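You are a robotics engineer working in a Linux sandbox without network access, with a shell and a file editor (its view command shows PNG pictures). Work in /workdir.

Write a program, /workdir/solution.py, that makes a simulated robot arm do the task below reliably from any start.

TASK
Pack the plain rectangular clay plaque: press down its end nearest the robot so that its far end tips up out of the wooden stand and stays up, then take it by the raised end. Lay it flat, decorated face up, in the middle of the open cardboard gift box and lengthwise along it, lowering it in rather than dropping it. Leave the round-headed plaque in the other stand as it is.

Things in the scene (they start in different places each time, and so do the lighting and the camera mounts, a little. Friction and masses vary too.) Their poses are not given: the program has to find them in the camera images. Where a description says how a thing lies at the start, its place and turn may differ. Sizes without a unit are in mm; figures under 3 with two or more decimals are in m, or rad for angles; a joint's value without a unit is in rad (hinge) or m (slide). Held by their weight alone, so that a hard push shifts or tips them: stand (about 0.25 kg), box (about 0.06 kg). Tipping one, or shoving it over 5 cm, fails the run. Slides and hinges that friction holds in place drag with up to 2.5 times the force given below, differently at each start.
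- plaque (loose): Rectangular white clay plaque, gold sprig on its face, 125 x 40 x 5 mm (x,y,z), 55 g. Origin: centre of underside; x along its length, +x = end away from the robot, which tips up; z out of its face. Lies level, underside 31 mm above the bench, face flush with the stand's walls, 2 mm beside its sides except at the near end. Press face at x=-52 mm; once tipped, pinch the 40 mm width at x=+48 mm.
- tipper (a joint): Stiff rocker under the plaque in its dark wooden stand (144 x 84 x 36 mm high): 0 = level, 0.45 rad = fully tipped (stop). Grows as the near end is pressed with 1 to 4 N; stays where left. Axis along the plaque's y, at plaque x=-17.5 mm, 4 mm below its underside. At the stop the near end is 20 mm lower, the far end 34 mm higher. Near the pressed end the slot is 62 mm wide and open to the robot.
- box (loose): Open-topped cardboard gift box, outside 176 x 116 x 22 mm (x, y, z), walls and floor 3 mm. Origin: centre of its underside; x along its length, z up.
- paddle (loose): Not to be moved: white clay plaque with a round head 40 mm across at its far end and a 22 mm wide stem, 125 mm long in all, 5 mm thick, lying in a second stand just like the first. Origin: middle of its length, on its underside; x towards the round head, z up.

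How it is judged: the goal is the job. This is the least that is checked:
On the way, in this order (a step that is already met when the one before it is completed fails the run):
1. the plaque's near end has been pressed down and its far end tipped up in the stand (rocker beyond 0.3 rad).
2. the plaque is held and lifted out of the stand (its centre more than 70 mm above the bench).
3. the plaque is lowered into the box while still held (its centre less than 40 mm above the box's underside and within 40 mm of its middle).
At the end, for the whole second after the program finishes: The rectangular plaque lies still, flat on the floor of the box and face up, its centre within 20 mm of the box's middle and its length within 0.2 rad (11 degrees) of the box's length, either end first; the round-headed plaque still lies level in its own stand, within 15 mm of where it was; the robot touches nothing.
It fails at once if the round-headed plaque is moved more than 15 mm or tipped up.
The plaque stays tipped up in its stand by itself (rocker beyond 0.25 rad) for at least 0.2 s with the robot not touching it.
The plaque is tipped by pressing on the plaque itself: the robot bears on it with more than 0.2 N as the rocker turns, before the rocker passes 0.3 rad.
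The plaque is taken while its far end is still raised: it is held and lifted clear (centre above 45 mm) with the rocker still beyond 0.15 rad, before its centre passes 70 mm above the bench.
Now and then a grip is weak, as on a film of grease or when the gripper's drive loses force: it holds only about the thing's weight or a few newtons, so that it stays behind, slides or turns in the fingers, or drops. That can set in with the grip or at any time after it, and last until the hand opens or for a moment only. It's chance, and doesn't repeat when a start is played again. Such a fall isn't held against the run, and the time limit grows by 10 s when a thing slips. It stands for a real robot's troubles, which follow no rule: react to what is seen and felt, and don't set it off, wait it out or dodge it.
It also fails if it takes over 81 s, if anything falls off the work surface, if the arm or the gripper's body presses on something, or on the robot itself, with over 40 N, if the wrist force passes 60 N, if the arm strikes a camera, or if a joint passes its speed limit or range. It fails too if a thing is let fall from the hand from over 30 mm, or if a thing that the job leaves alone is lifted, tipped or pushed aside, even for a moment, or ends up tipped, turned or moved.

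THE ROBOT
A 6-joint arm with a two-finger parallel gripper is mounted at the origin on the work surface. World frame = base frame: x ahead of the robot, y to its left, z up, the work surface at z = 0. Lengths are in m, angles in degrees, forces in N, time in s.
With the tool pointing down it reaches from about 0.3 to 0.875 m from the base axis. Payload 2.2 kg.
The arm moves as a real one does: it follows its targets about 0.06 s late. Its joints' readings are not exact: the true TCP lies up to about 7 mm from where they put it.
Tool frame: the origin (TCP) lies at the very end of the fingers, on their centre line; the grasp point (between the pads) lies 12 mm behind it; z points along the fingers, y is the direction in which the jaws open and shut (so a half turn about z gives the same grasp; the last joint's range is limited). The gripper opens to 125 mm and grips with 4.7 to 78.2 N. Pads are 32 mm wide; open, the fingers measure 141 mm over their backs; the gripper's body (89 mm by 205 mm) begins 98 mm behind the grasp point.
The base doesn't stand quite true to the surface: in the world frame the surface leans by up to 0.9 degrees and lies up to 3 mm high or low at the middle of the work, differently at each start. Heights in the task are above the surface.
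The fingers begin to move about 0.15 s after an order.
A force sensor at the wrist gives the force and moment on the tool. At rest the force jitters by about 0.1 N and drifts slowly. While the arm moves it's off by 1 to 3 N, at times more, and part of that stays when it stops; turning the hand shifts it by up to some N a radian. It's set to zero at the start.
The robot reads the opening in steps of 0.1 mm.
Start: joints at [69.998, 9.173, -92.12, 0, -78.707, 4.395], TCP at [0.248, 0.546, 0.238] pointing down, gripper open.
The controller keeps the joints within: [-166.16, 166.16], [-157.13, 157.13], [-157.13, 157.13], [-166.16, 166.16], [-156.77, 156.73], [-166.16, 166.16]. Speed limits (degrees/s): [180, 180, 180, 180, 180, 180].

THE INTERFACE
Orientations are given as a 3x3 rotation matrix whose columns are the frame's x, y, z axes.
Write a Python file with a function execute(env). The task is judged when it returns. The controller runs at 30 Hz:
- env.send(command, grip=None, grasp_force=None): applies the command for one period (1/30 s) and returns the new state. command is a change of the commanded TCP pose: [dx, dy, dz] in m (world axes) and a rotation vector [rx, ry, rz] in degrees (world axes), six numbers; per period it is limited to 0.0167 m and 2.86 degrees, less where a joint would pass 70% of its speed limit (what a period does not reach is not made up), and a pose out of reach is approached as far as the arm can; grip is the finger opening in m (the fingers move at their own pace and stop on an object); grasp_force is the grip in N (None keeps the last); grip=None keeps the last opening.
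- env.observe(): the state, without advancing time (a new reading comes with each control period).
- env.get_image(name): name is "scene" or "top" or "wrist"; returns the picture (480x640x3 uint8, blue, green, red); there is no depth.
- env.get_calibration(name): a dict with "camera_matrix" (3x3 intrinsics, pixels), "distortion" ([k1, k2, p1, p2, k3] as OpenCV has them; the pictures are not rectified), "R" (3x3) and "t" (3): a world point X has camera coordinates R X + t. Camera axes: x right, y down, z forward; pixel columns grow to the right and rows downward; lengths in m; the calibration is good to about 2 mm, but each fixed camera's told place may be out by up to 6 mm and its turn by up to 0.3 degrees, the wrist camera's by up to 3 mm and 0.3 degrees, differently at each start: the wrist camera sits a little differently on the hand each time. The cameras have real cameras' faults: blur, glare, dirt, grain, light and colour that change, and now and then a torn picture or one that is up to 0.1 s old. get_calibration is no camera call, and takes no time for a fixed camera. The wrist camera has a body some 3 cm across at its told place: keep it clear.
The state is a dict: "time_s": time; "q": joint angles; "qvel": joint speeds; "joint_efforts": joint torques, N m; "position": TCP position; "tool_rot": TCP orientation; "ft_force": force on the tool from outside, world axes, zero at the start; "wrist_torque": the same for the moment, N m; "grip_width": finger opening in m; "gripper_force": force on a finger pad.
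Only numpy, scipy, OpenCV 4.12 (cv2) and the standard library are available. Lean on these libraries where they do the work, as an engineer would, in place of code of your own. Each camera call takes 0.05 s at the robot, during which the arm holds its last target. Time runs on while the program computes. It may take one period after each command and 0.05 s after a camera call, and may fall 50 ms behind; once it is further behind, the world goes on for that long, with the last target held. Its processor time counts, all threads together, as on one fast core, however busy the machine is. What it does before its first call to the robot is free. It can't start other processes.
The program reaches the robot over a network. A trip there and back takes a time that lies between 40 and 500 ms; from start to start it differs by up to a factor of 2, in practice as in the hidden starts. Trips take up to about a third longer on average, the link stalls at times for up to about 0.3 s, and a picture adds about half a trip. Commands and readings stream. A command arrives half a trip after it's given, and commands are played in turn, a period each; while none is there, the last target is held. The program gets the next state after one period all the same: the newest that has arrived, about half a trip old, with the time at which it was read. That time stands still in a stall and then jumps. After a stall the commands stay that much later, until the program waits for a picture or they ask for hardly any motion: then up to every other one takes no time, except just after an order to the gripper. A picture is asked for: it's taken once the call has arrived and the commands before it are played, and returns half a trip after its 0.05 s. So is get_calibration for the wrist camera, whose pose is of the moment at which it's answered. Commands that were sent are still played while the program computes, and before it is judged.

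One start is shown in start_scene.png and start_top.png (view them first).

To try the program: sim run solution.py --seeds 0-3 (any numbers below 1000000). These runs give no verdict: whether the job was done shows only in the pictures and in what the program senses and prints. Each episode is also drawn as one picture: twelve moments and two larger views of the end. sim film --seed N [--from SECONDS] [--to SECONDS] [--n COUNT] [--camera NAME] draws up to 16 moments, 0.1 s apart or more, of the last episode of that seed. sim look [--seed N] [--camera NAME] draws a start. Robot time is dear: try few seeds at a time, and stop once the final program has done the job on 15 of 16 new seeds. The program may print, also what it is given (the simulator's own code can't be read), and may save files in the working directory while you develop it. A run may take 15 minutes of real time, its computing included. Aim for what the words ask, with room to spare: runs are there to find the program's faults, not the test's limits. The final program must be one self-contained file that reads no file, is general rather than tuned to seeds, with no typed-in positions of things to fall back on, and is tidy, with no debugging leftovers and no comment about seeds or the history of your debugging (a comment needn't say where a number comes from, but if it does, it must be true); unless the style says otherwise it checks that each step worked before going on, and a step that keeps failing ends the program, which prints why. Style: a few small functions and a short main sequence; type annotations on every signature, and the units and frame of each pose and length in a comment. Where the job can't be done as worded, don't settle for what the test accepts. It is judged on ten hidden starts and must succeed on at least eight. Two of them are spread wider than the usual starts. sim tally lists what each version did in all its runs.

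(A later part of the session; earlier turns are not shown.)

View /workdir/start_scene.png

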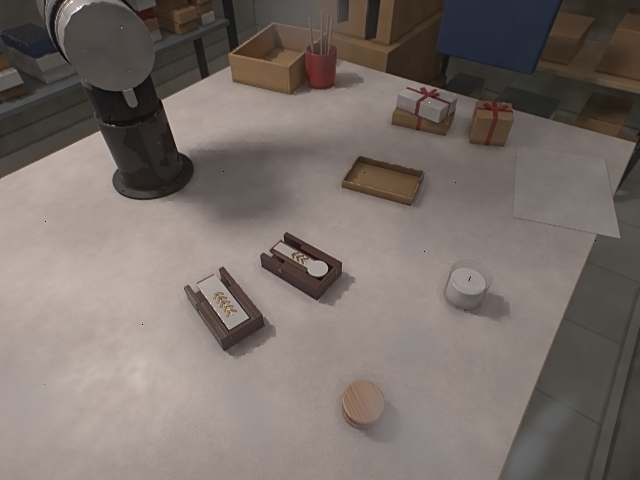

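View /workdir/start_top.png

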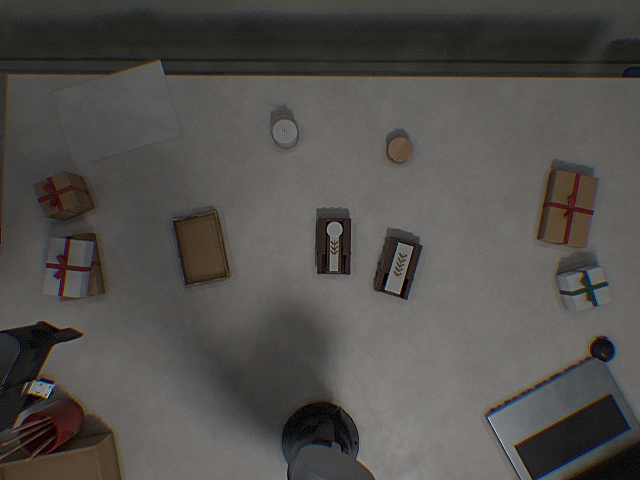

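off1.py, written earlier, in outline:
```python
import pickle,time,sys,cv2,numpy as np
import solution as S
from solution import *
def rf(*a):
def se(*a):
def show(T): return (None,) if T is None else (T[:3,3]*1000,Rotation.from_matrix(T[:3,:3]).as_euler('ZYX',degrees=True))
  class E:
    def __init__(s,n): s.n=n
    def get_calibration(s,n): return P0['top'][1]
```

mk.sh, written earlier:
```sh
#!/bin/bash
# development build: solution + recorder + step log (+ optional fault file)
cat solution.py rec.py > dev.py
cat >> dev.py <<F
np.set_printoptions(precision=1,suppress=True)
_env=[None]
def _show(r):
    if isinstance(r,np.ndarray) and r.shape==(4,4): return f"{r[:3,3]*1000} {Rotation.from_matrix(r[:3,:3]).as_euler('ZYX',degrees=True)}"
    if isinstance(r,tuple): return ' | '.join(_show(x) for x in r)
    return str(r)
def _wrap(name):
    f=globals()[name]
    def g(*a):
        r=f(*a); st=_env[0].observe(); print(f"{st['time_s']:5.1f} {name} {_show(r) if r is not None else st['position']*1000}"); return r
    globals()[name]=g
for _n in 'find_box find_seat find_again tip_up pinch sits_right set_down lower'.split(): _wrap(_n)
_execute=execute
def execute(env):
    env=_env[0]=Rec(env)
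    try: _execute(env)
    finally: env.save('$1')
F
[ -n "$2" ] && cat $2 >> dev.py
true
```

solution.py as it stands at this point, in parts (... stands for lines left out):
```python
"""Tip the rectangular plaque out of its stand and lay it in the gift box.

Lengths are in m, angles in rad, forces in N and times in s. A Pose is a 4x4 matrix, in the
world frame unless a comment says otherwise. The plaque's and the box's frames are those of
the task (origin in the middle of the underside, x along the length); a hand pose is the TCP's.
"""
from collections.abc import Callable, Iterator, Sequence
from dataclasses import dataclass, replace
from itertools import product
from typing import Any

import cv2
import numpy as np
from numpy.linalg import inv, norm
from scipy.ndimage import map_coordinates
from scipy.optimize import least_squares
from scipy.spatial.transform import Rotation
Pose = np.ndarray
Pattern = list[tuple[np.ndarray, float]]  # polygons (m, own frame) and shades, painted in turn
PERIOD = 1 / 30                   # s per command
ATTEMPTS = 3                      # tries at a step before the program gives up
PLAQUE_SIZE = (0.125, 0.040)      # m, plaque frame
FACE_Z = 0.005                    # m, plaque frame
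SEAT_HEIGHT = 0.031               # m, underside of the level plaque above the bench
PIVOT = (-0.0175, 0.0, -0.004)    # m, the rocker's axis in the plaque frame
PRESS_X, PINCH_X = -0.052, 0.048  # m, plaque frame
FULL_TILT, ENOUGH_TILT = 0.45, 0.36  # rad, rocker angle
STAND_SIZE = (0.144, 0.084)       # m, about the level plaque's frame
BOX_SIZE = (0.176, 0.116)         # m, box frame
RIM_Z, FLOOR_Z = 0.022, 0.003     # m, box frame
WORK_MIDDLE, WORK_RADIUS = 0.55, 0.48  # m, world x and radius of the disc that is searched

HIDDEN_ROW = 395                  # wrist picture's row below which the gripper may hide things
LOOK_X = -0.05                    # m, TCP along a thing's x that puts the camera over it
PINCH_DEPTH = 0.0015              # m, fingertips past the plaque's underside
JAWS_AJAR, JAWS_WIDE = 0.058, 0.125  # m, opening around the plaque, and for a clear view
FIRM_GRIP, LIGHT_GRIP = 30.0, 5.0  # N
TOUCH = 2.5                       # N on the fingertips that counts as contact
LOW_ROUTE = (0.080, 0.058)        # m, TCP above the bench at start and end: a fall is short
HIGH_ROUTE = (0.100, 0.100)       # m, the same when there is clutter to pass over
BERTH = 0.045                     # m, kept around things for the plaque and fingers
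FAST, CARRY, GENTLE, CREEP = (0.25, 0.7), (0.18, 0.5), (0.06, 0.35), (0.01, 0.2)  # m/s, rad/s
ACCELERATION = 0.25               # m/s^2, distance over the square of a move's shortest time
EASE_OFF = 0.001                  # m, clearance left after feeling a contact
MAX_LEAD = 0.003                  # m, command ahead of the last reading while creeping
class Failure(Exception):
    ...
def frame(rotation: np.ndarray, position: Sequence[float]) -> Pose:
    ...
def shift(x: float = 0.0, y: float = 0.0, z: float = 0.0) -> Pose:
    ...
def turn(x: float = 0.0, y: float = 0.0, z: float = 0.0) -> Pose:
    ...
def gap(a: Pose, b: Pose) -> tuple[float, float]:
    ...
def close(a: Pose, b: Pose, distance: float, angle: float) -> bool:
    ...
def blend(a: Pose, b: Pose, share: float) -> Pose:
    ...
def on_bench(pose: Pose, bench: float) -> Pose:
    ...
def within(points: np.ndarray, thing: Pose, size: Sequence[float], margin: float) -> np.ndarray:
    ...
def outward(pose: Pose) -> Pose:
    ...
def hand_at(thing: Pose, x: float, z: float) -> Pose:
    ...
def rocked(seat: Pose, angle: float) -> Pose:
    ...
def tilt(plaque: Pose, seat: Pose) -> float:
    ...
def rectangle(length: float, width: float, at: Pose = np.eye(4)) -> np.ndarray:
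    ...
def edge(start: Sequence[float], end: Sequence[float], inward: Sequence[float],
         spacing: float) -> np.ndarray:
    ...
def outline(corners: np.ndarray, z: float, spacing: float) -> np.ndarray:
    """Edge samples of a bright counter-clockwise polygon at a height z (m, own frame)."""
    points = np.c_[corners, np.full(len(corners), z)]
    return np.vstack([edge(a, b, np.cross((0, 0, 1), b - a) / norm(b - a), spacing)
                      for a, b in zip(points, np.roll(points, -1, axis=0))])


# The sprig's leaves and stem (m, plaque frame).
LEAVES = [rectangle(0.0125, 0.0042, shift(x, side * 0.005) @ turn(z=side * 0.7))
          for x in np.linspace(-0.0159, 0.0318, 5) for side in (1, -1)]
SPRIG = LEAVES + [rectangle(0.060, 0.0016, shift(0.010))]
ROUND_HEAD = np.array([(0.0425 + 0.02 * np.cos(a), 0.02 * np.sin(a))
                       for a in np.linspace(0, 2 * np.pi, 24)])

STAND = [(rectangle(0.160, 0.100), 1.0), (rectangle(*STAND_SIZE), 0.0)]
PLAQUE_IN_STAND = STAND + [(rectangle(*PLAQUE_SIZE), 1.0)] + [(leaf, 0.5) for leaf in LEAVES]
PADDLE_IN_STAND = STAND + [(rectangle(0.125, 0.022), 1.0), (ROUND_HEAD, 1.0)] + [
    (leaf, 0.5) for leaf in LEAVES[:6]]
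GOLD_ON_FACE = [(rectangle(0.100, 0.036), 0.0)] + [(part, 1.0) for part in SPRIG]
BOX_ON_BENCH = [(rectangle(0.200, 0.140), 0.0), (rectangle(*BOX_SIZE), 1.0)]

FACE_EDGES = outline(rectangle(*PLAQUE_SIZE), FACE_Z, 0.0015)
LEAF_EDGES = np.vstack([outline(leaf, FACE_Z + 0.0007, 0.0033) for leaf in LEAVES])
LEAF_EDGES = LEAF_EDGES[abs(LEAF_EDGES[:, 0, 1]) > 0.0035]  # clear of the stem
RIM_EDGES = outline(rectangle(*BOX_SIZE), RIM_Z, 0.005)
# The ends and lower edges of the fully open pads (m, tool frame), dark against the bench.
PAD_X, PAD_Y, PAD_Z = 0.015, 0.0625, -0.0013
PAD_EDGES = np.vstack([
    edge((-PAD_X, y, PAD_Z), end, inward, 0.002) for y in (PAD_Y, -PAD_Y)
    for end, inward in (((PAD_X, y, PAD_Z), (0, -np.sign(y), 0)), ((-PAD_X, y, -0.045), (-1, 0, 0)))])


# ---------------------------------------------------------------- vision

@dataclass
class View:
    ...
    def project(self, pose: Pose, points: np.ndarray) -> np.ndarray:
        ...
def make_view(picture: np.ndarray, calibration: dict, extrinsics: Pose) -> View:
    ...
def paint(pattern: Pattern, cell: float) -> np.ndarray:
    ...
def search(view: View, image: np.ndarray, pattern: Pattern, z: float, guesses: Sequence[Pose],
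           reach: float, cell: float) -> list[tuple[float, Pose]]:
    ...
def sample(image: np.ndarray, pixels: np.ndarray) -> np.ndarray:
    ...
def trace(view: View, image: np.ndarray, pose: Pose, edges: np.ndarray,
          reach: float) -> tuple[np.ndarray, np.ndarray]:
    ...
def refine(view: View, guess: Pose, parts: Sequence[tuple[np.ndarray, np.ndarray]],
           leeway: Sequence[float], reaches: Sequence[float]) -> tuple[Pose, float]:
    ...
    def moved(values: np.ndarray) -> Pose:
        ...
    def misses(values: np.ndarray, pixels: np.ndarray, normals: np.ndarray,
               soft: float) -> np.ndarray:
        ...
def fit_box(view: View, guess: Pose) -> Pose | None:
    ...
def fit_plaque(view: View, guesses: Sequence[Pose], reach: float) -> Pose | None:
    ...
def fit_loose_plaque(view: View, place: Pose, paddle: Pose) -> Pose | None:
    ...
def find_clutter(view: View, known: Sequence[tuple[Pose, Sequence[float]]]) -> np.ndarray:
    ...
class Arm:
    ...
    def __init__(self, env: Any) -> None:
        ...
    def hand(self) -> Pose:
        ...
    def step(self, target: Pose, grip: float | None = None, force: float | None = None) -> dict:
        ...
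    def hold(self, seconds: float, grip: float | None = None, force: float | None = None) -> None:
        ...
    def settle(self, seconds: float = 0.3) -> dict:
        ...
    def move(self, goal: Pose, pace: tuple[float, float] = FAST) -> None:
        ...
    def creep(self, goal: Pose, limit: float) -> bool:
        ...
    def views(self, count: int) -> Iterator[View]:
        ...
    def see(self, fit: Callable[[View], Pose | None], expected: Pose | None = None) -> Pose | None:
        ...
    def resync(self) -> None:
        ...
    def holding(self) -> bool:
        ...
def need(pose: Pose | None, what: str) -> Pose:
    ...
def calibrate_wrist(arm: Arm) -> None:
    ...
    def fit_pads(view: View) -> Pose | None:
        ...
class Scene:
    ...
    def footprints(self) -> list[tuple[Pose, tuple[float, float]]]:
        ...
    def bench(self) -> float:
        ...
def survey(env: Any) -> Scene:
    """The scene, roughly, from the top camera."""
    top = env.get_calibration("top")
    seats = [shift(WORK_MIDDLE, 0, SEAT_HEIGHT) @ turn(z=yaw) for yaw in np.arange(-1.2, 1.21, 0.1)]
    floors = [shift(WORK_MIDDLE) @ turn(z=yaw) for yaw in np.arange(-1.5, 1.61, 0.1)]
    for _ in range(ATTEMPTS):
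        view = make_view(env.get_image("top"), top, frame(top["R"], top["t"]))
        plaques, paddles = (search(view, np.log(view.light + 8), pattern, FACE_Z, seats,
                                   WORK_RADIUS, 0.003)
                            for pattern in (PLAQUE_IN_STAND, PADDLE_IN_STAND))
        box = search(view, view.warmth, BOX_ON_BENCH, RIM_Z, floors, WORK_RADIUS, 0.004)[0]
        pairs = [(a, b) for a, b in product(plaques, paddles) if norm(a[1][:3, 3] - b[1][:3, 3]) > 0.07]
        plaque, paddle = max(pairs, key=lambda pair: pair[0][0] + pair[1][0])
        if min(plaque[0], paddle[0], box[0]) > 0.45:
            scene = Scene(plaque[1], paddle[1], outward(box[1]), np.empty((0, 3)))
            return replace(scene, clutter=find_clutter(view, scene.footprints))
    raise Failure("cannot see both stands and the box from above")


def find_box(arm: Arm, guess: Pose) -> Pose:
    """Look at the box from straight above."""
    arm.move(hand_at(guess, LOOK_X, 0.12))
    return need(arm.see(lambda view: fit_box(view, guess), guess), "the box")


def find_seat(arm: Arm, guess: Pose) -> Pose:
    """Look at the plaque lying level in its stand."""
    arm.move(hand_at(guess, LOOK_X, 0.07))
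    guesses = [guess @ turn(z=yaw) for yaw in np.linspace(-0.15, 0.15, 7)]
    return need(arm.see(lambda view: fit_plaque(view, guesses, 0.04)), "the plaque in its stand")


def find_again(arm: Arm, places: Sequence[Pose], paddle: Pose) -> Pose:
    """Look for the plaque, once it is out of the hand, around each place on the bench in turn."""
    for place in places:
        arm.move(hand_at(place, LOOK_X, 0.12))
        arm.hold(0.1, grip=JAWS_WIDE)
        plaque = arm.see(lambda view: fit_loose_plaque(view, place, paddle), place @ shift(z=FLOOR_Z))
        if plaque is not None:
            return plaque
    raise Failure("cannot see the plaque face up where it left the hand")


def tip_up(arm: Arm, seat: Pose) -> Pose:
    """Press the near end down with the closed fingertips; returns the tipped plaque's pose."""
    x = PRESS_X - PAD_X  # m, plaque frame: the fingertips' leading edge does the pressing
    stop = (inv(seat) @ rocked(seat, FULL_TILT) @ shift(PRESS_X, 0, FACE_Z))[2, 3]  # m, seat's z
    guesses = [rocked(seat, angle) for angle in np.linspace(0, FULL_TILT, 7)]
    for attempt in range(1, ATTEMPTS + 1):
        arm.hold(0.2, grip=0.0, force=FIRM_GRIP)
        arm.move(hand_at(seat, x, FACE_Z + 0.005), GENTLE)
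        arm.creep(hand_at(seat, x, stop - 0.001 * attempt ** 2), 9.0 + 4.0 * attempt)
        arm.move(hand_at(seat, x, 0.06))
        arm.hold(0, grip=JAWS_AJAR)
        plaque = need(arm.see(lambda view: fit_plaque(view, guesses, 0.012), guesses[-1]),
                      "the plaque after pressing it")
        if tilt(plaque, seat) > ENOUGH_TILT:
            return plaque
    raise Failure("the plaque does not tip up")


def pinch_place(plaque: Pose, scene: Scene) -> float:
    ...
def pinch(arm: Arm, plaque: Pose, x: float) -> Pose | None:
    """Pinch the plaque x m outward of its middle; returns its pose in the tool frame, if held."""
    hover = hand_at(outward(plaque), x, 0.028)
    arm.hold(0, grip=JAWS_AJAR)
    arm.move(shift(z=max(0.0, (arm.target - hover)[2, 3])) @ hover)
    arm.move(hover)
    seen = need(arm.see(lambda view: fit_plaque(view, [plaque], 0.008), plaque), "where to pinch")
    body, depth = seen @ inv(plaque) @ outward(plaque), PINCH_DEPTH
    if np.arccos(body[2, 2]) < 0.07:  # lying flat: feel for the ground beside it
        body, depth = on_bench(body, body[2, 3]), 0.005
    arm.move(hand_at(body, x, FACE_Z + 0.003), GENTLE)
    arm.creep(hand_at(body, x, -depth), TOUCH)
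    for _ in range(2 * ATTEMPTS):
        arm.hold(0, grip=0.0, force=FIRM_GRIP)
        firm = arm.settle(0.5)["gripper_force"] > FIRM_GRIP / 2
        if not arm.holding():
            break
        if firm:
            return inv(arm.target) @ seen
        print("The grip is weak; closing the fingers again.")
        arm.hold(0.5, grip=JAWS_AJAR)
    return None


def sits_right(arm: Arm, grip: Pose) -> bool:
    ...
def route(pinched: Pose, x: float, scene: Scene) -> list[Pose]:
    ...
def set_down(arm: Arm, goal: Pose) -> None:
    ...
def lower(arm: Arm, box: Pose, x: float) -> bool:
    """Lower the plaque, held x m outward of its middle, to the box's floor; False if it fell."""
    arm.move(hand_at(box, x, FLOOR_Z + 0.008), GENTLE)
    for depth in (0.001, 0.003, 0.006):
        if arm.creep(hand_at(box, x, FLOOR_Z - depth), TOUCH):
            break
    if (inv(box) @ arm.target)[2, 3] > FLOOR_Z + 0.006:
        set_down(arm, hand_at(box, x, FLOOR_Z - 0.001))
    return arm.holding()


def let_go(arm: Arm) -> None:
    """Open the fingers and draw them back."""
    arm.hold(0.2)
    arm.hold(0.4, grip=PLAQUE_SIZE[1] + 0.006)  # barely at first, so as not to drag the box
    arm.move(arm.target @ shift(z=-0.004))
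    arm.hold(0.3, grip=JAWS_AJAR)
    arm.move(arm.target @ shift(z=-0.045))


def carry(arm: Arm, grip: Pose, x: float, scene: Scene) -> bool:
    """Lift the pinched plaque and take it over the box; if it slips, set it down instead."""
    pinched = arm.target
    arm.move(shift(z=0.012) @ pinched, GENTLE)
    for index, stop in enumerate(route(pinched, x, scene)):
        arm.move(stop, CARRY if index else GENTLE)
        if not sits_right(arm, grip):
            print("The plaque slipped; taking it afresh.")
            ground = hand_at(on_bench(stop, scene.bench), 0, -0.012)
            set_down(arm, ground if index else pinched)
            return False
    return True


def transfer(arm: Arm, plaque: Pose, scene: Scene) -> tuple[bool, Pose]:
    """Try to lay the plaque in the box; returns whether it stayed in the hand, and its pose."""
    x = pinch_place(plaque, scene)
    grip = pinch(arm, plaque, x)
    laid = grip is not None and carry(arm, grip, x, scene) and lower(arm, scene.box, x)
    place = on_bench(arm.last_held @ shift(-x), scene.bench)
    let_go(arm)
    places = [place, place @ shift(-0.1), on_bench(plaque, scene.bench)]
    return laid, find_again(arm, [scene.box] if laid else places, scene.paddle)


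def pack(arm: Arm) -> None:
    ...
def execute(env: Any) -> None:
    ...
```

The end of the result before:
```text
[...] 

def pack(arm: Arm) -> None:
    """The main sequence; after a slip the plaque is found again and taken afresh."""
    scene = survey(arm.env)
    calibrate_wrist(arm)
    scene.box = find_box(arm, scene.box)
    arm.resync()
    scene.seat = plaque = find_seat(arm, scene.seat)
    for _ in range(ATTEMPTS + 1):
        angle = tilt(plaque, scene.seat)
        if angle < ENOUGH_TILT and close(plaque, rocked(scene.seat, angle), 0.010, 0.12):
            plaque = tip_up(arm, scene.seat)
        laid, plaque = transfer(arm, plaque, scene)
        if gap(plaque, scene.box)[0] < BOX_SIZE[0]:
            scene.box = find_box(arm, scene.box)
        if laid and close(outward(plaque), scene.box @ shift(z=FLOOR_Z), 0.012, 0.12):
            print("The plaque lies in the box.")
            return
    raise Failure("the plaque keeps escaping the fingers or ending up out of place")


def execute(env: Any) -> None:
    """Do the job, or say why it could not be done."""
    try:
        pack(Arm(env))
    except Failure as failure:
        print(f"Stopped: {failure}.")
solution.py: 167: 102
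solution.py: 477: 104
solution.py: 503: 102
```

```bash
cd /workdir; python3 - <<'E'
s=open('solution.py').read()
def rep(a,b,n=1):
    global s
    assert a in s,a
    s=s.replace(a,b)
rep('''    edge((-PAD_X, y, PAD_Z), end, inward, 0.002) for y in (PAD_Y, -PAD_Y)
    for end, inward in (((PAD_X, y, PAD_Z), (0, -np.sign(y), 0)), ((-PAD_X, y, -0.045), (-1, 0, 0)))])''','''    edge((-PAD_X, y, PAD_Z), end, inward, 0.002) for y in (PAD_Y, -PAD_Y)
    for end, inward in (((PAD_X, y, PAD_Z), (0, -np.sign(y), 0)),
                        ((-PAD_X, y, -0.045), (-1, 0, 0)))])''')
rep('''        pairs = [(a, b) for a, b in product(plaques, paddles) if norm(a[1][:3, 3] - b[1][:3, 3]) > 0.07]''','''        pairs = [(a, b) for a, b in product(plaques, paddles)
                 if norm((a[1] - b[1])[:3, 3]) > 0.07]  # m: not twice the same stand''')
rep('''        plaque = arm.see(lambda view: fit_loose_plaque(view, place, paddle), place @ shift(z=FLOOR_Z))''','''        plaque = arm.see(lambda view: fit_loose_plaque(view, place, paddle),
                         place @ shift(z=FLOOR_Z))''')
rep("PINCH_DEPTH =","WIDE_LOOK_Z, CLOSE_LOOK_Z = 0.12, 0.07  # m, TCP along a thing's z while looking at it\nHOVER_Z = 0.028                   # m, plaque frame: TCP for the last look before pinching\nPINCH_DEPTH =")
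rep("LOOK_X, 0.12)","LOOK_X, WIDE_LOOK_Z)"); rep("LOOK_X, 0.07)","LOOK_X, CLOSE_LOOK_Z)"); rep("x, 0.028)","x, HOVER_Z)")
rep("arm.move(hand_at(seat, x, 0.06))","arm.move(hand_at(seat, x, 0.06))  # m, seat frame: clear, with the plaque in view")
rep('''    if np.arccos(body[2, 2]) < 0.07:  # lying flat: feel for the ground beside it
        body, depth = on_bench(body, body[2, 3]), 0.005''','''    if body[2, 2] > np.cos(0.07):  # lying flat: feel for the ground beside it
        body, depth = on_bench(body, body[2, 3]), 0.005  # m past its underside at most''')
rep("    for depth in (0.001, 0.003, 0.006):\n","    for depth in (0.001, 0.003, 0.006):  # m past where the floor was seen\n")
rep("> FLOOR_Z + 0.006:\n","> FLOOR_Z + 0.006:  # m, box frame: one end came down first\n")
rep('"""Open the fingers and draw them back."""','"""Open the fingers and draw them back along the tool\'s z (m)."""')
rep("    arm.move(shift(z=0.012) @ pinched, GENTLE)\n","    arm.move(shift(z=0.012) @ pinched, GENTLE)  # m, world z: over the lip at the rocker's end\n")
rep("ground = hand_at(on_bench(stop, scene.bench), 0, -0.012)\n","ground = hand_at(on_bench(stop, scene.bench), 0, -0.012)  # m below, as the bench leans\n")
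rep("    places = [place, place @ shift(-0.1), on_bench(plaque, scene.bench)]\n","    slid = place @ shift(-0.1)  # m towards the robot, the way the stand is open\n    places = [place, slid, on_bench(plaque, scene.bench)]\n")
rep("STAND = [(rectangle(0.160","# Patterns to search for (m, each thing's frame), on a border of bench or clay.\nSTAND = [(rectangle(0.160")
rep("FACE_EDGES = outline","# Edges to fit (m, each thing's frame).\nFACE_EDGES = outline")
rep("""the task (origin in the middle of the underside, x along the length); a hand pose is the TCP's.
""","""the task (origin in the middle of the underside, x along the length); a hand pose is the TCP's.
`shift(...) @ pose` moves along the world's axes, `pose @ shift(...)` along the pose's own.
""")
open('solution.py','w').write(s)
E
awk 'length>100{print FILENAME": "FNR": "length}' solution.py; wc -l solution.py; sed -n 300,360p solution.py
python3 - <<'E'
import sys; sys.path.insert(0,'/workdir')
import os; os.chdir('/workdir')
from off1 import *
for im in (np.zeros((480,640,3),np.uint8),np.full((480,640,3),255,np.uint8),np.random.randint(90,110,(480,640,3)).astype(np.uint8)):
    v=make_view(im,W,M@inv(hand_at(shift(.5),-.05,.12))); print(fit_plaque(v,[shift(.5)],.01),fit_loose_plaque(v,shift(.5),shift(.7)),fit_box(v,shift(.5)))
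E
sim run solution.py --seeds 1000-1007
```

```text
681 solution.py
                       for step in (0.003, -0.003))
    # The face's edge may not show against the pale bench, nor against the plaque's own side.
    sharp = (inside > 1.1 * outside) & (np.sum((eye - points) * inward, axis=1) > -0.08 * eye[2])
    parts = [(image, edges[view.project(rough, edges[:, 0])[:, 1] < HIDDEN_ROW])
             for image, edges in ((view.warmth, LEAF_EDGES), (view.light, FACE_EDGES[sharp]))]
    if len(parts[0][1]) < len(LEAF_EDGES) / 3:
        return None
    plaque, share = refine(view, rough, parts, (0.01, 0.01, 0.03, 0.04, 0.3, 0.1), (4, 4, 3, 2))
    return plaque if share > 0.55 else None


def fit_loose_plaque(view: View, place: Pose, paddle: Pose) -> Pose | None:
    """The plaque's pose, if it lies or leans face up near a place on the bench."""
    guesses = [place @ shift(z=z) @ turn(z=yaw)
               for z in (0.005, 0.035) for yaw in np.arange(0, 2 * np.pi, 0.12)]
    matches = search(view, view.warmth, GOLD_ON_FACE, FACE_Z, guesses, 0.17, 0.0018)
    rough = next(pose for _, pose in matches if norm((pose - paddle)[:2, 3]) > 0.035)
    guesses = [rough @ shift(z=z) @ turn(z=yaw) @ turn(y=pitch) for z, yaw, pitch
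               in product((-0.015, 0, 0.015), (-0.06, 0, 0.06), np.linspace(-0.6, 0.6, 7))]
    return fit_plaque(view, guesses, 0.012)


def find_clutter(view: View, known: Sequence[tuple[Pose, Sequence[float]]]) -> np.ndarray:
    """World points (m) where something marks the bench, apart from the known (pose, size)."""
    cells = np.mgrid[-WORK_RADIUS:WORK_RADIUS:0.005, -WORK_RADIUS:WORK_RADIUS:0.005].reshape(2, -1)
    points = np.c_[cells[0] + WORK_MIDDLE, cells[1], np.full(cells.shape[1], SEAT_HEIGHT)]
    shade = np.log(view.light + 8)
    marks = abs(cv2.GaussianBlur(shade, (0, 0), 1.2) - cv2.GaussianBlur(shade, (0, 0), 3.5))
    points = points[sample(marks, view.project(np.eye(4), points)) > 0.04]
    for pose, size in known:
        points = points[~within(points, pose, size, 0.05)]  # with their shadows
    return points


# ---------------------------------------------------------------- the robot

class Arm:
    """Motion, touch and sight on top of the robot's streaming interface."""

    def __init__(self, env: Any) -> None:
        self.env = env
        self.wrist = env.get_calibration("wrist")
        self.target = self.hand  # the commanded hand pose
        self.mount = frame(self.wrist["R"], self.wrist["t"]) @ self.hand  # tool in camera frame
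        self.last_held = self.hand  # where the jaws last stood at the plaque's width

    @property
    def hand(self) -> Pose:
        """The latest reading of the hand's pose."""
        state = self.env.observe()
        return frame(state["tool_rot"], state["position"])

    def step(self, target: Pose, grip: float | None = None, force: float | None = None) -> dict:
        """Command a hand pose, and maybe an opening (m) and grip force (N), for one period."""
        rotation = Rotation.from_matrix(target[:3, :3] @ self.target[:3, :3].T)
        command = np.r_[(target - self.target)[:3, 3], rotation.as_rotvec(degrees=True)]
        self.target = target
        state = self.env.send(command, grip=grip, grasp_force=force)
        if self.holding():
            self.last_held = self.hand
        return state
None None None
None None None
None None None
seed 1000: ran (34.13 s, 0.32 s of it while the program computed)
  peaks (forces smoothed over 0.04 s; joint_speed as a share of its limit): {'wrist_N': 13.53, 'joint_speed': 0.37}
  printed:
    The plaque lies in the box.
seed 1001: ran (34.83 s, 0.32 s of it while the program computed)
  peaks (forces smoothed over 0.04 s; joint_speed as a share of its limit): {'wrist_N': 7.96, 'joint_speed': 0.31}
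  printed:
    The plaque lies in the box.
seed 1002: ran (33.39 s, 0.31 s of it while the program computed)
  peaks (forces smoothed over 0.04 s; joint_speed as a share of its limit): {'wrist_N': 9.04, 'joint_speed': 0.36}
  printed:
    The plaque lies in the box.
seed 1003: ran (35.55 s, 0.33 s of it while the program computed)
  peaks (forces smoothed over 0.04 s; joint_speed as a share of its limit): {'wrist_N': 8.85, 'joint_speed': 0.43}
  printed:
    The plaque lies in the box.
seed 1004: ran (34.56 s, 0.33 s of it while the program computed)
  peaks (forces smoothed over 0.04 s; joint_speed as a share of its limit): {'wrist_N': 8.78, 'joint_speed': 0.4}
  printed:
    The plaque lies in the box.
seed 1005: ran (33.0 s, 0.33 s of it while the program computed)
  peaks (forces smoothed over 0.04 s; joint_speed as a share of its limit): {'wrist_N': 9.79, 'joint_speed': 0.42}
  printed:
    The plaque lies in the box.
seed 1006: ran (34.28 s, 0.34 s of it while the program computed)
  peaks (forces smoothed over 0.04 s; joint_speed as a share of its limit): {'wrist_N': 13.04, 'joint_speed': 0.45}
  printed:
    The plaque lies in the box.
seed 1007: ran (39.23 s, 0.33 s of it while the program computed)
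  peaks (forces smoothed over 0.04 s; joint_speed as a share of its limit): {'wrist_N': 11.8, 'joint_speed': 0.41}
  printed:
    The plaque lies in the box.
seed 1000 drawn, picture: /workdir/pics/film_32_1000.png
seed 1001 drawn, picture: /workdir/pics/film_32_1001.png
seed 1002 drawn, picture: /workdir/pics/film_32_1002.png
seed 1003 drawn, picture: /workdir/pics/film_32_1003.png
seed 1004 drawn, picture: /workdir/pics/film_32_1004.png
seed 1005 drawn, picture: /workdir/pics/film_32_1005.png
seed 1006 drawn, picture: /workdir/pics/film_32_1006.png
seed 1007 drawn, picture: /workdir/pics/film_32_1007.png
8 run
```

```bash
cd /workdir; sim run solution.py --seeds 1008-1015 | grep -v drawn; python3 -c "
import cv2,numpy as np,glob
t=[]
for s in range(1000,1016):
    a=cv2.imread(glob.glob(f'pics/film_*_{s}.png')[0]); w=a[675:1030,190:410]; top=a[760:1000,700:1100]; first=cv2.resize(a[20:210,30:290],(400,292))[60:175]
    o=np.hstack([w,np.vstack([top,first])]).copy(); cv2.putText(o,str(s),(3,350),0,.6,(0,255,255)); t.append(o)
t+=[t[0]*0]*2
cv2.imwrite('m0.png',np.vstack([np.hstack(t[3*r:3*r+3]) for r in range(6)]))"
```

View /workdir/m0.png

```text
seed 1008: ran (53.26 s, 0.69 s of it while the program computed)
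  peaks (forces smoothed over 0.04 s; joint_speed as a share of its limit): {'wrist_N': 14.56, 'joint_speed': 0.37}
  printed:
    The grip is weak; closing the fingers again.
    The plaque slipped; taking it afresh.
    The plaque lies in the box.
seed 1009: ran (38.06 s, 0.34 s of it while the program computed)
  peaks (forces smoothed over 0.04 s; joint_speed as a share of its limit): {'wrist_N': 9.23, 'joint_speed': 0.39}
  printed:
    The plaque lies in the box.
seed 1010: ran (32.73 s, 0.34 s of it while the program computed)
  peaks (forces smoothed over 0.04 s; joint_speed as a share of its limit): {'wrist_N': 12.99, 'joint_speed': 0.37}
  printed:
    The plaque lies in the box.
seed 1011: ran (37.52 s, 0.33 s of it while the program computed)
  peaks (forces smoothed over 0.04 s; joint_speed as a share of its limit): {'wrist_N': 11.62, 'joint_speed': 0.38}
  printed:
    The plaque lies in the box.
seed 1012: ran (34.48 s, 0.34 s of it while the program computed)
  peaks (forces smoothed over 0.04 s; joint_speed as a share of its limit): {'wrist_N': 8.76, 'joint_speed': 0.41}
  printed:
    The plaque lies in the box.
seed 1013: ran (32.73 s, 0.36 s of it while the program computed)
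  peaks (forces smoothed over 0.04 s; joint_speed as a share of its limit): {'wrist_N': 8.28, 'joint_speed': 0.36}
  printed:
    The plaque lies in the box.
seed 1014: ran (35.42 s, 0.34 s of it while the program computed)
  peaks (forces smoothed over 0.04 s; joint_speed as a share of its limit): {'wrist_N': 12.64, 'joint_speed': 0.4}
  printed:
    The plaque lies in the box.
seed 1015: ran (32.86 s, 0.33 s of it while the program computed)
  peaks (forces smoothed over 0.04 s; joint_speed as a share of its limit): {'wrist_N': 12.8, 'joint_speed': 0.39}
  printed:
    The plaque lies in the box.
8 run
```

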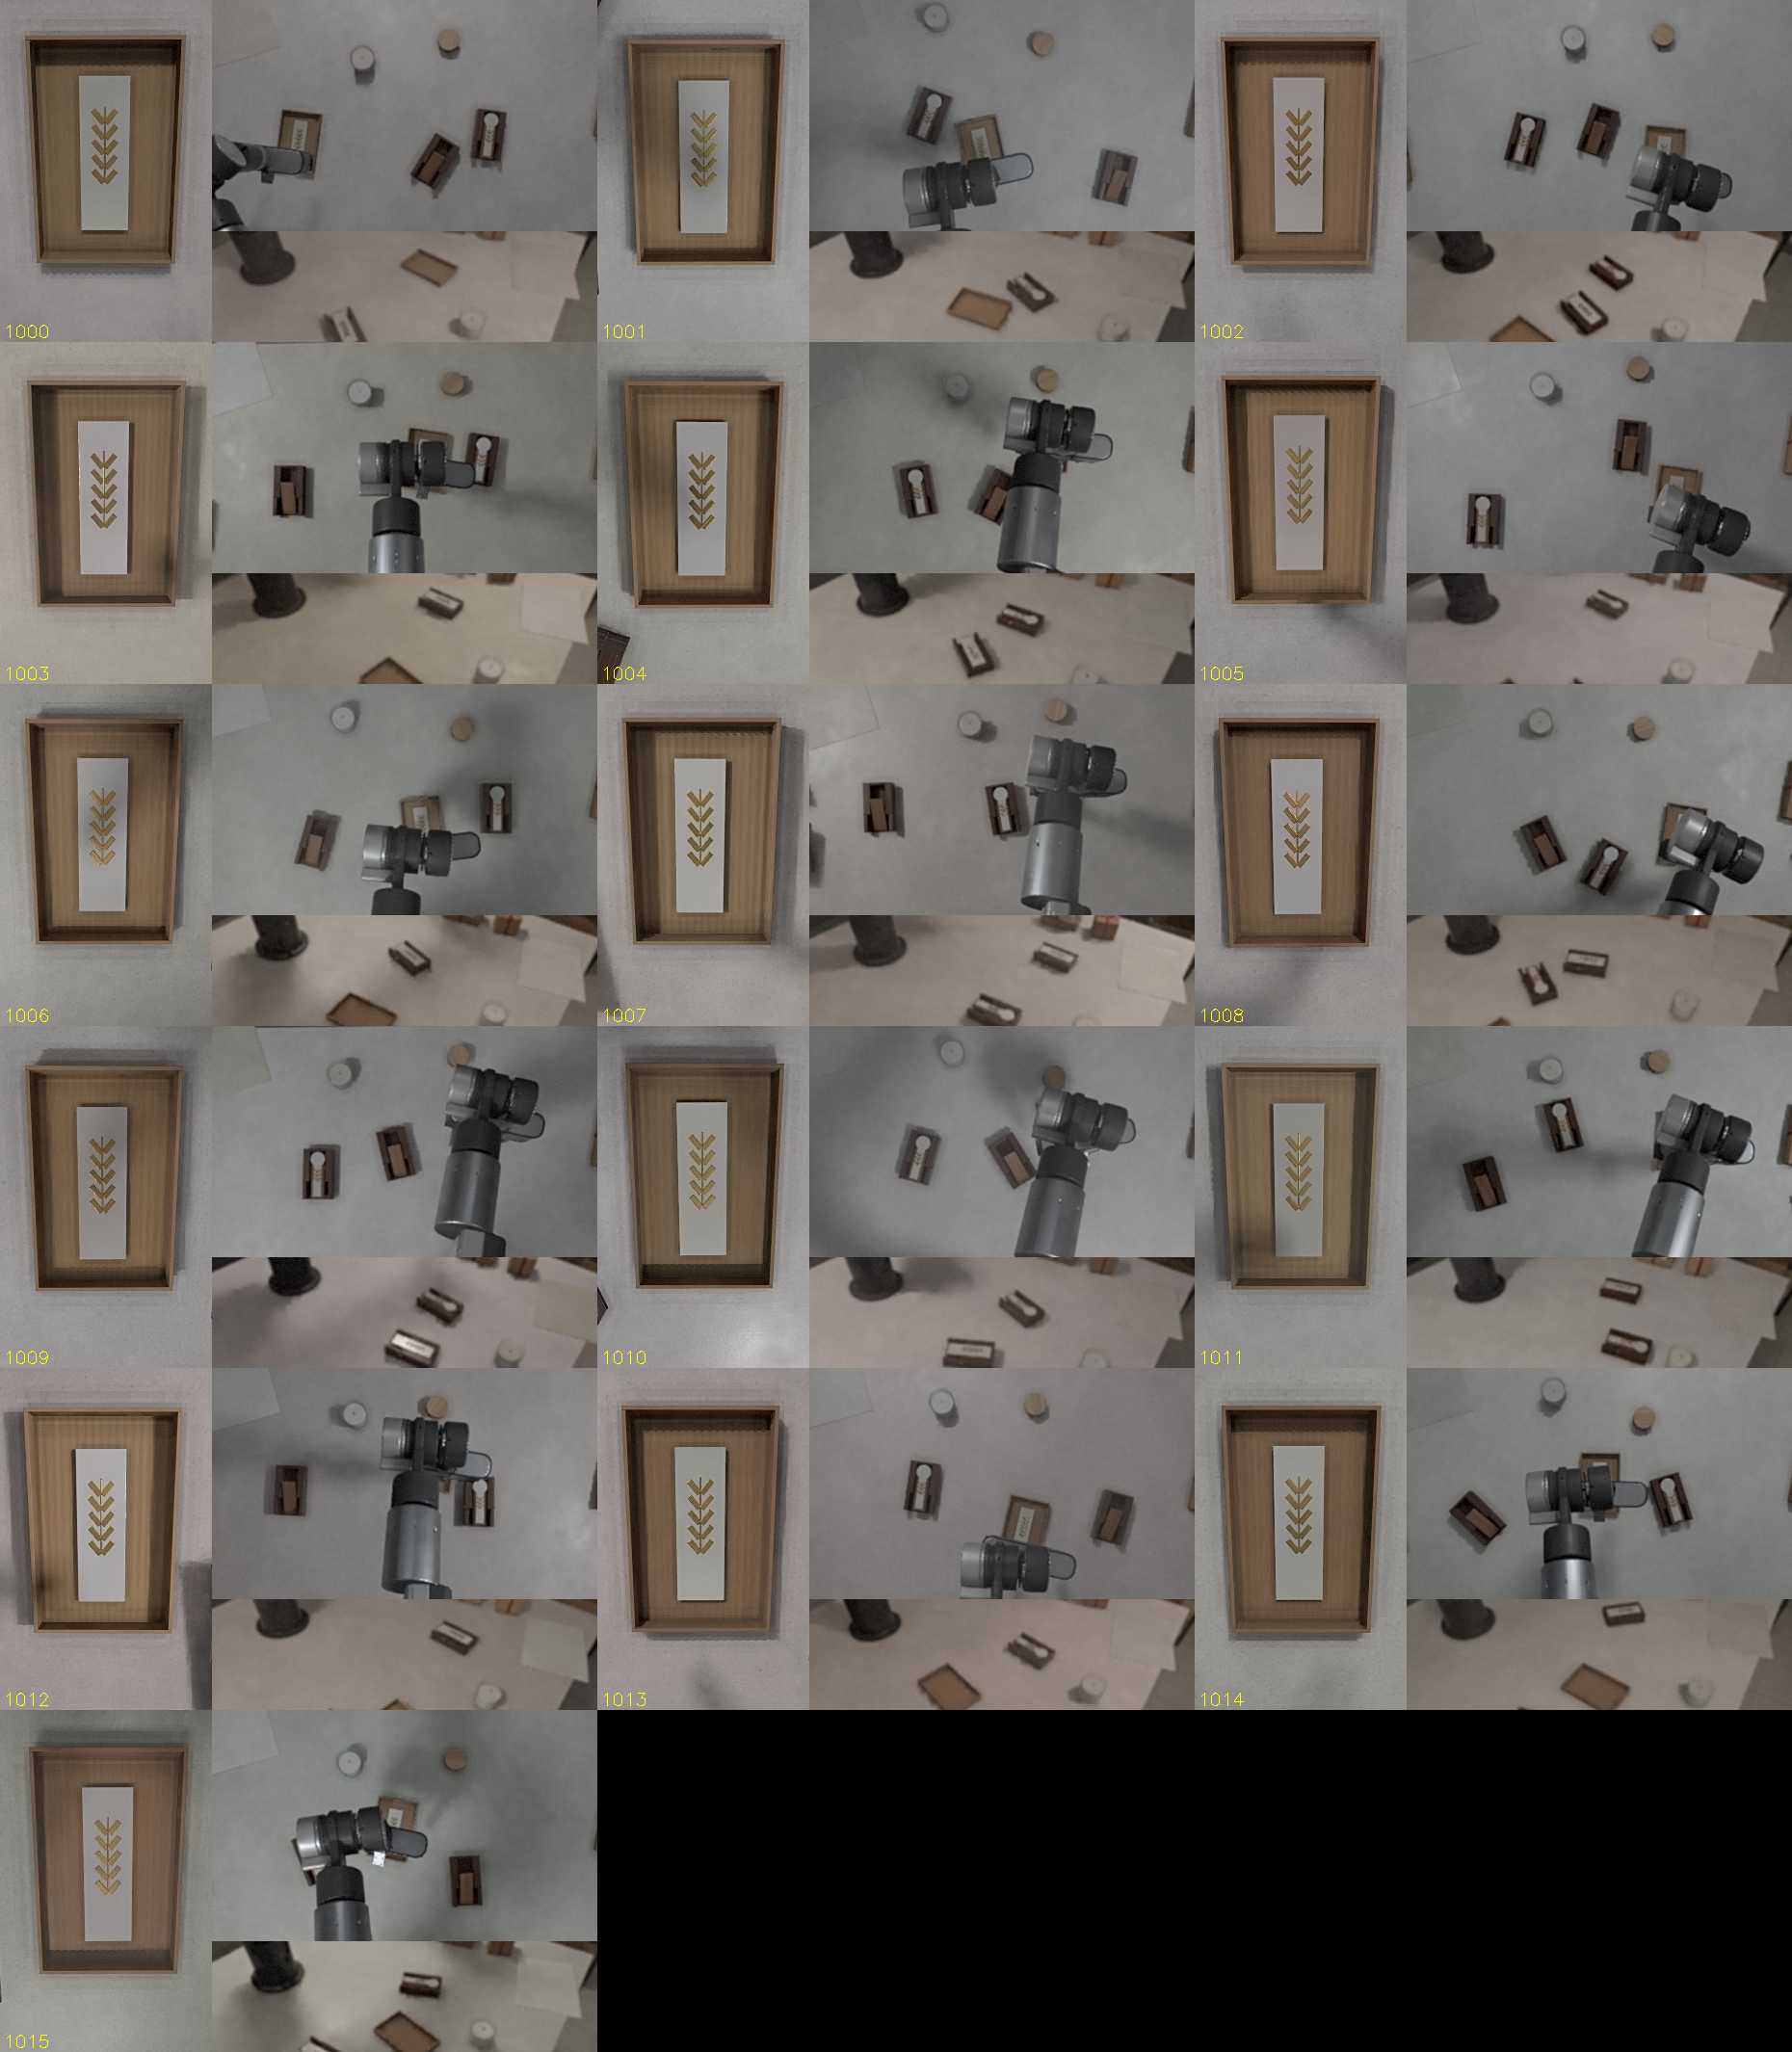

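```bash
cd /workdir; sim film --seed 1008 --from 21 --to 36 --n 16 --camera wrist; sim film --seed 1015 --from 0 --to 33 --n 8 --camera scene; sim tally | tail -25; mkdir -p dev; mv off*.py *_dev.py probe.py rec.py fault.py f.py dev.py mk.sh inj.sh sheet.py force.py h.py m0.png m1.png sprig*.png data looks dev/; rm -rf __pycache__; ls
```

```text
picture: /workdir/pics/part_1_1008.png
picture: /workdir/pics/part_2_1015.png
versions 1-1: 1 runs
version 2, probe.py: 1 runs, on seeds 1; peak wrist force 17 N, highest fall 0 mm, largest shift of a thing to be left alone 0 mm
version 3, dev.py: 3 runs, on seeds 2-4; peak wrist force 21 N, highest fall 0 mm, largest shift of a thing to be left alone 0 mm
version 4, dev.py: 4 runs, on seeds 5-8; peak wrist force 30 N, highest fall 1 mm, largest shift of a thing to be left alone 0 mm
version 5, dev.py: 1 runs, on seeds 7; peak wrist force 18 N, highest fall 40 mm, largest shift of a thing to be left alone 0 mm
version 6, dev.py: 6 runs, on seeds 9-14; peak wrist force 15 N, highest fall 1 mm, largest shift of a thing to be left alone 0 mm
version 7, dev.py: 1 runs, on seeds 9; peak wrist force 22 N, highest fall 19 mm, largest shift of a thing to be left alone 0 mm
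version 8, dev.py: 1 runs, on seeds 12; peak wrist force 15 N, highest fall 1 mm, largest shift of a thing to be left alone 0 mm
version 9, dev.py: 1 runs, on seeds 13; peak wrist force 21 N, highest fall 41 mm, largest shift of a thing to be left alone 0 mm
version 10, dev.py: 1 runs, on seeds 12; peak wrist force 22 N, highest fall 0 mm, largest shift of a thing to be left alone 0 mm
version 11, dev.py: 1 runs, on seeds 10; peak wrist force 9 N, highest fall 0 mm, largest shift of a thing to be left alone 0 mm
version 12, dev.py: 3 runs, on seeds 31,39,47; peak wrist force 15 N, highest fall 1 mm, largest shift of a thing to be left alone 0 mm
version 13, solution.py as it stands: 16 runs, on seeds 1000-1015; peak wrist force 15 N, highest fall 1 mm, largest shift of a thing to be left alone 0 mm
dev
pics
solution.py
start_scene.png
start_top.png
```

View /workdir/pics/part_1_1008.png

View /workdir/pics/part_2_1015.png

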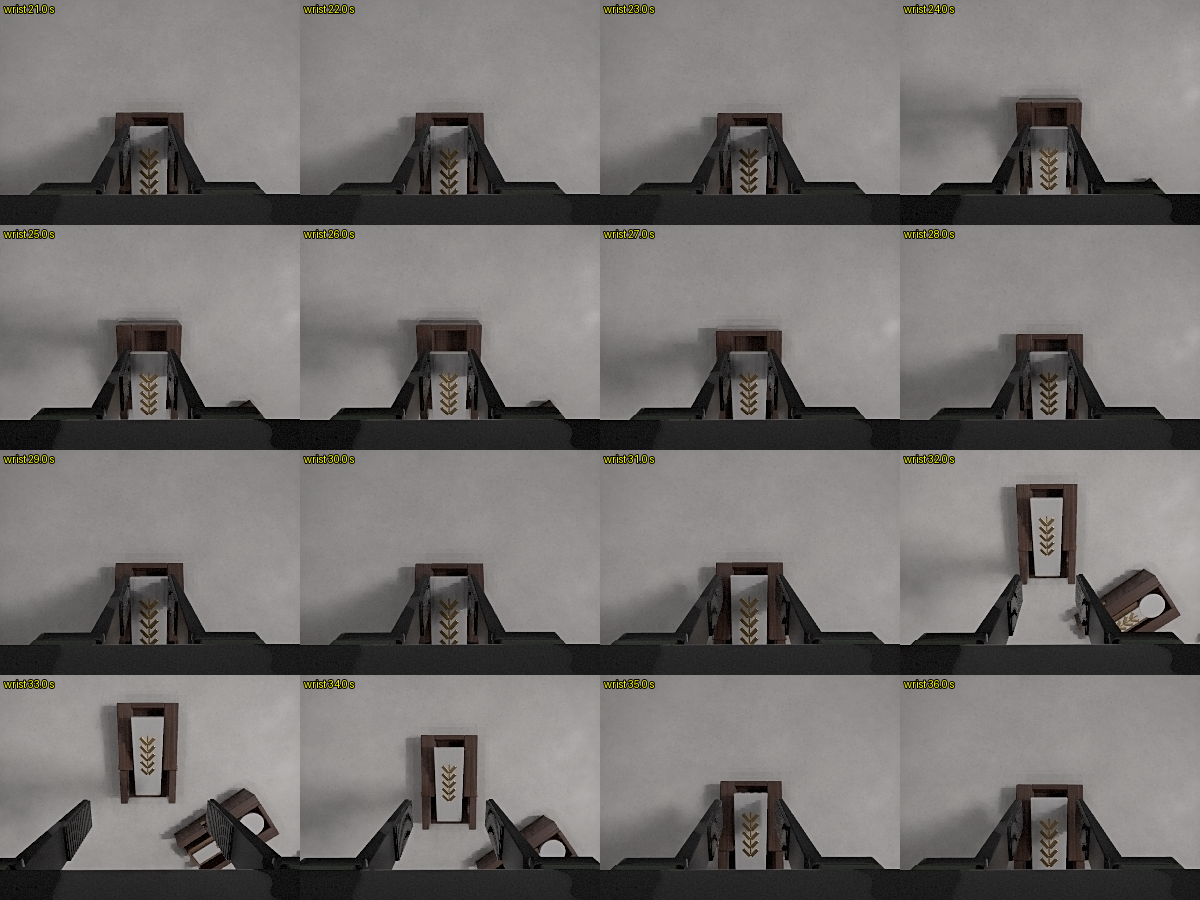

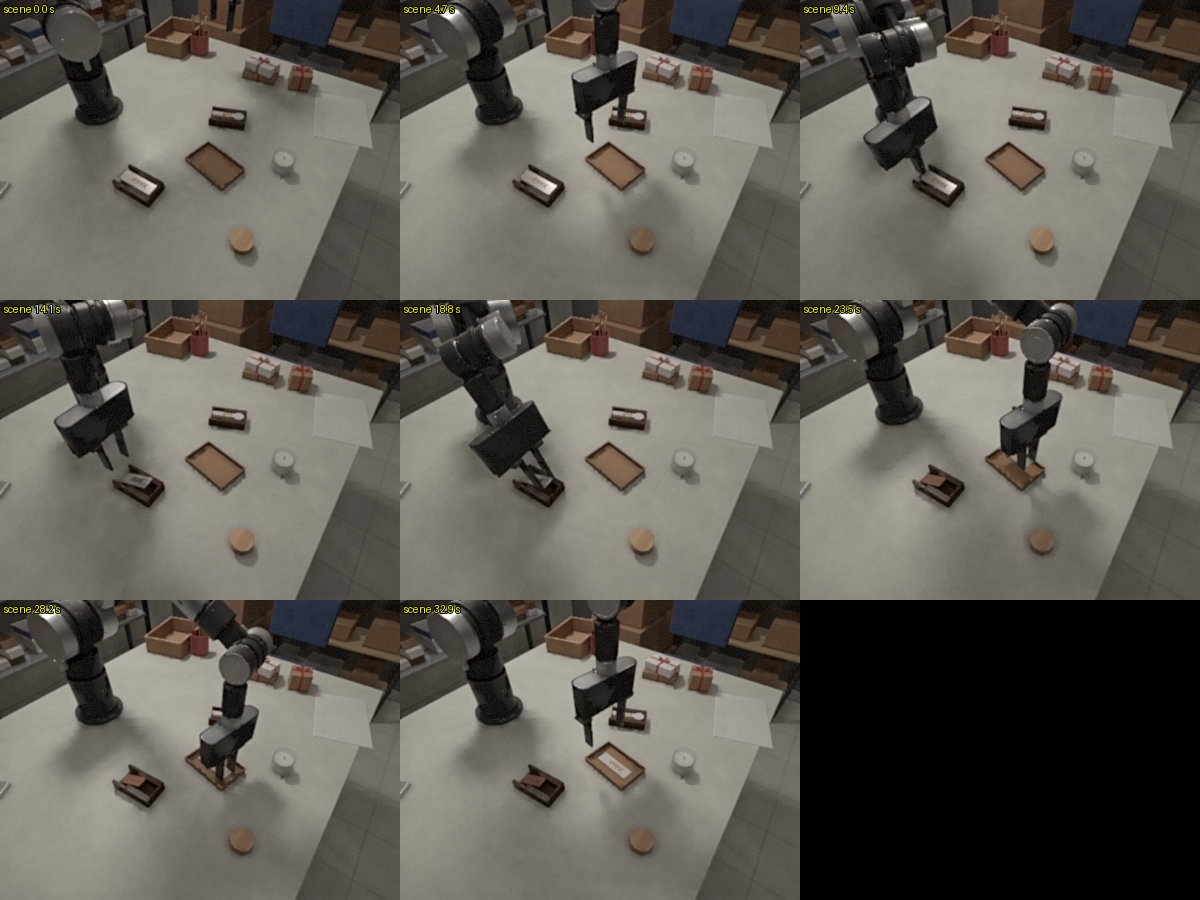

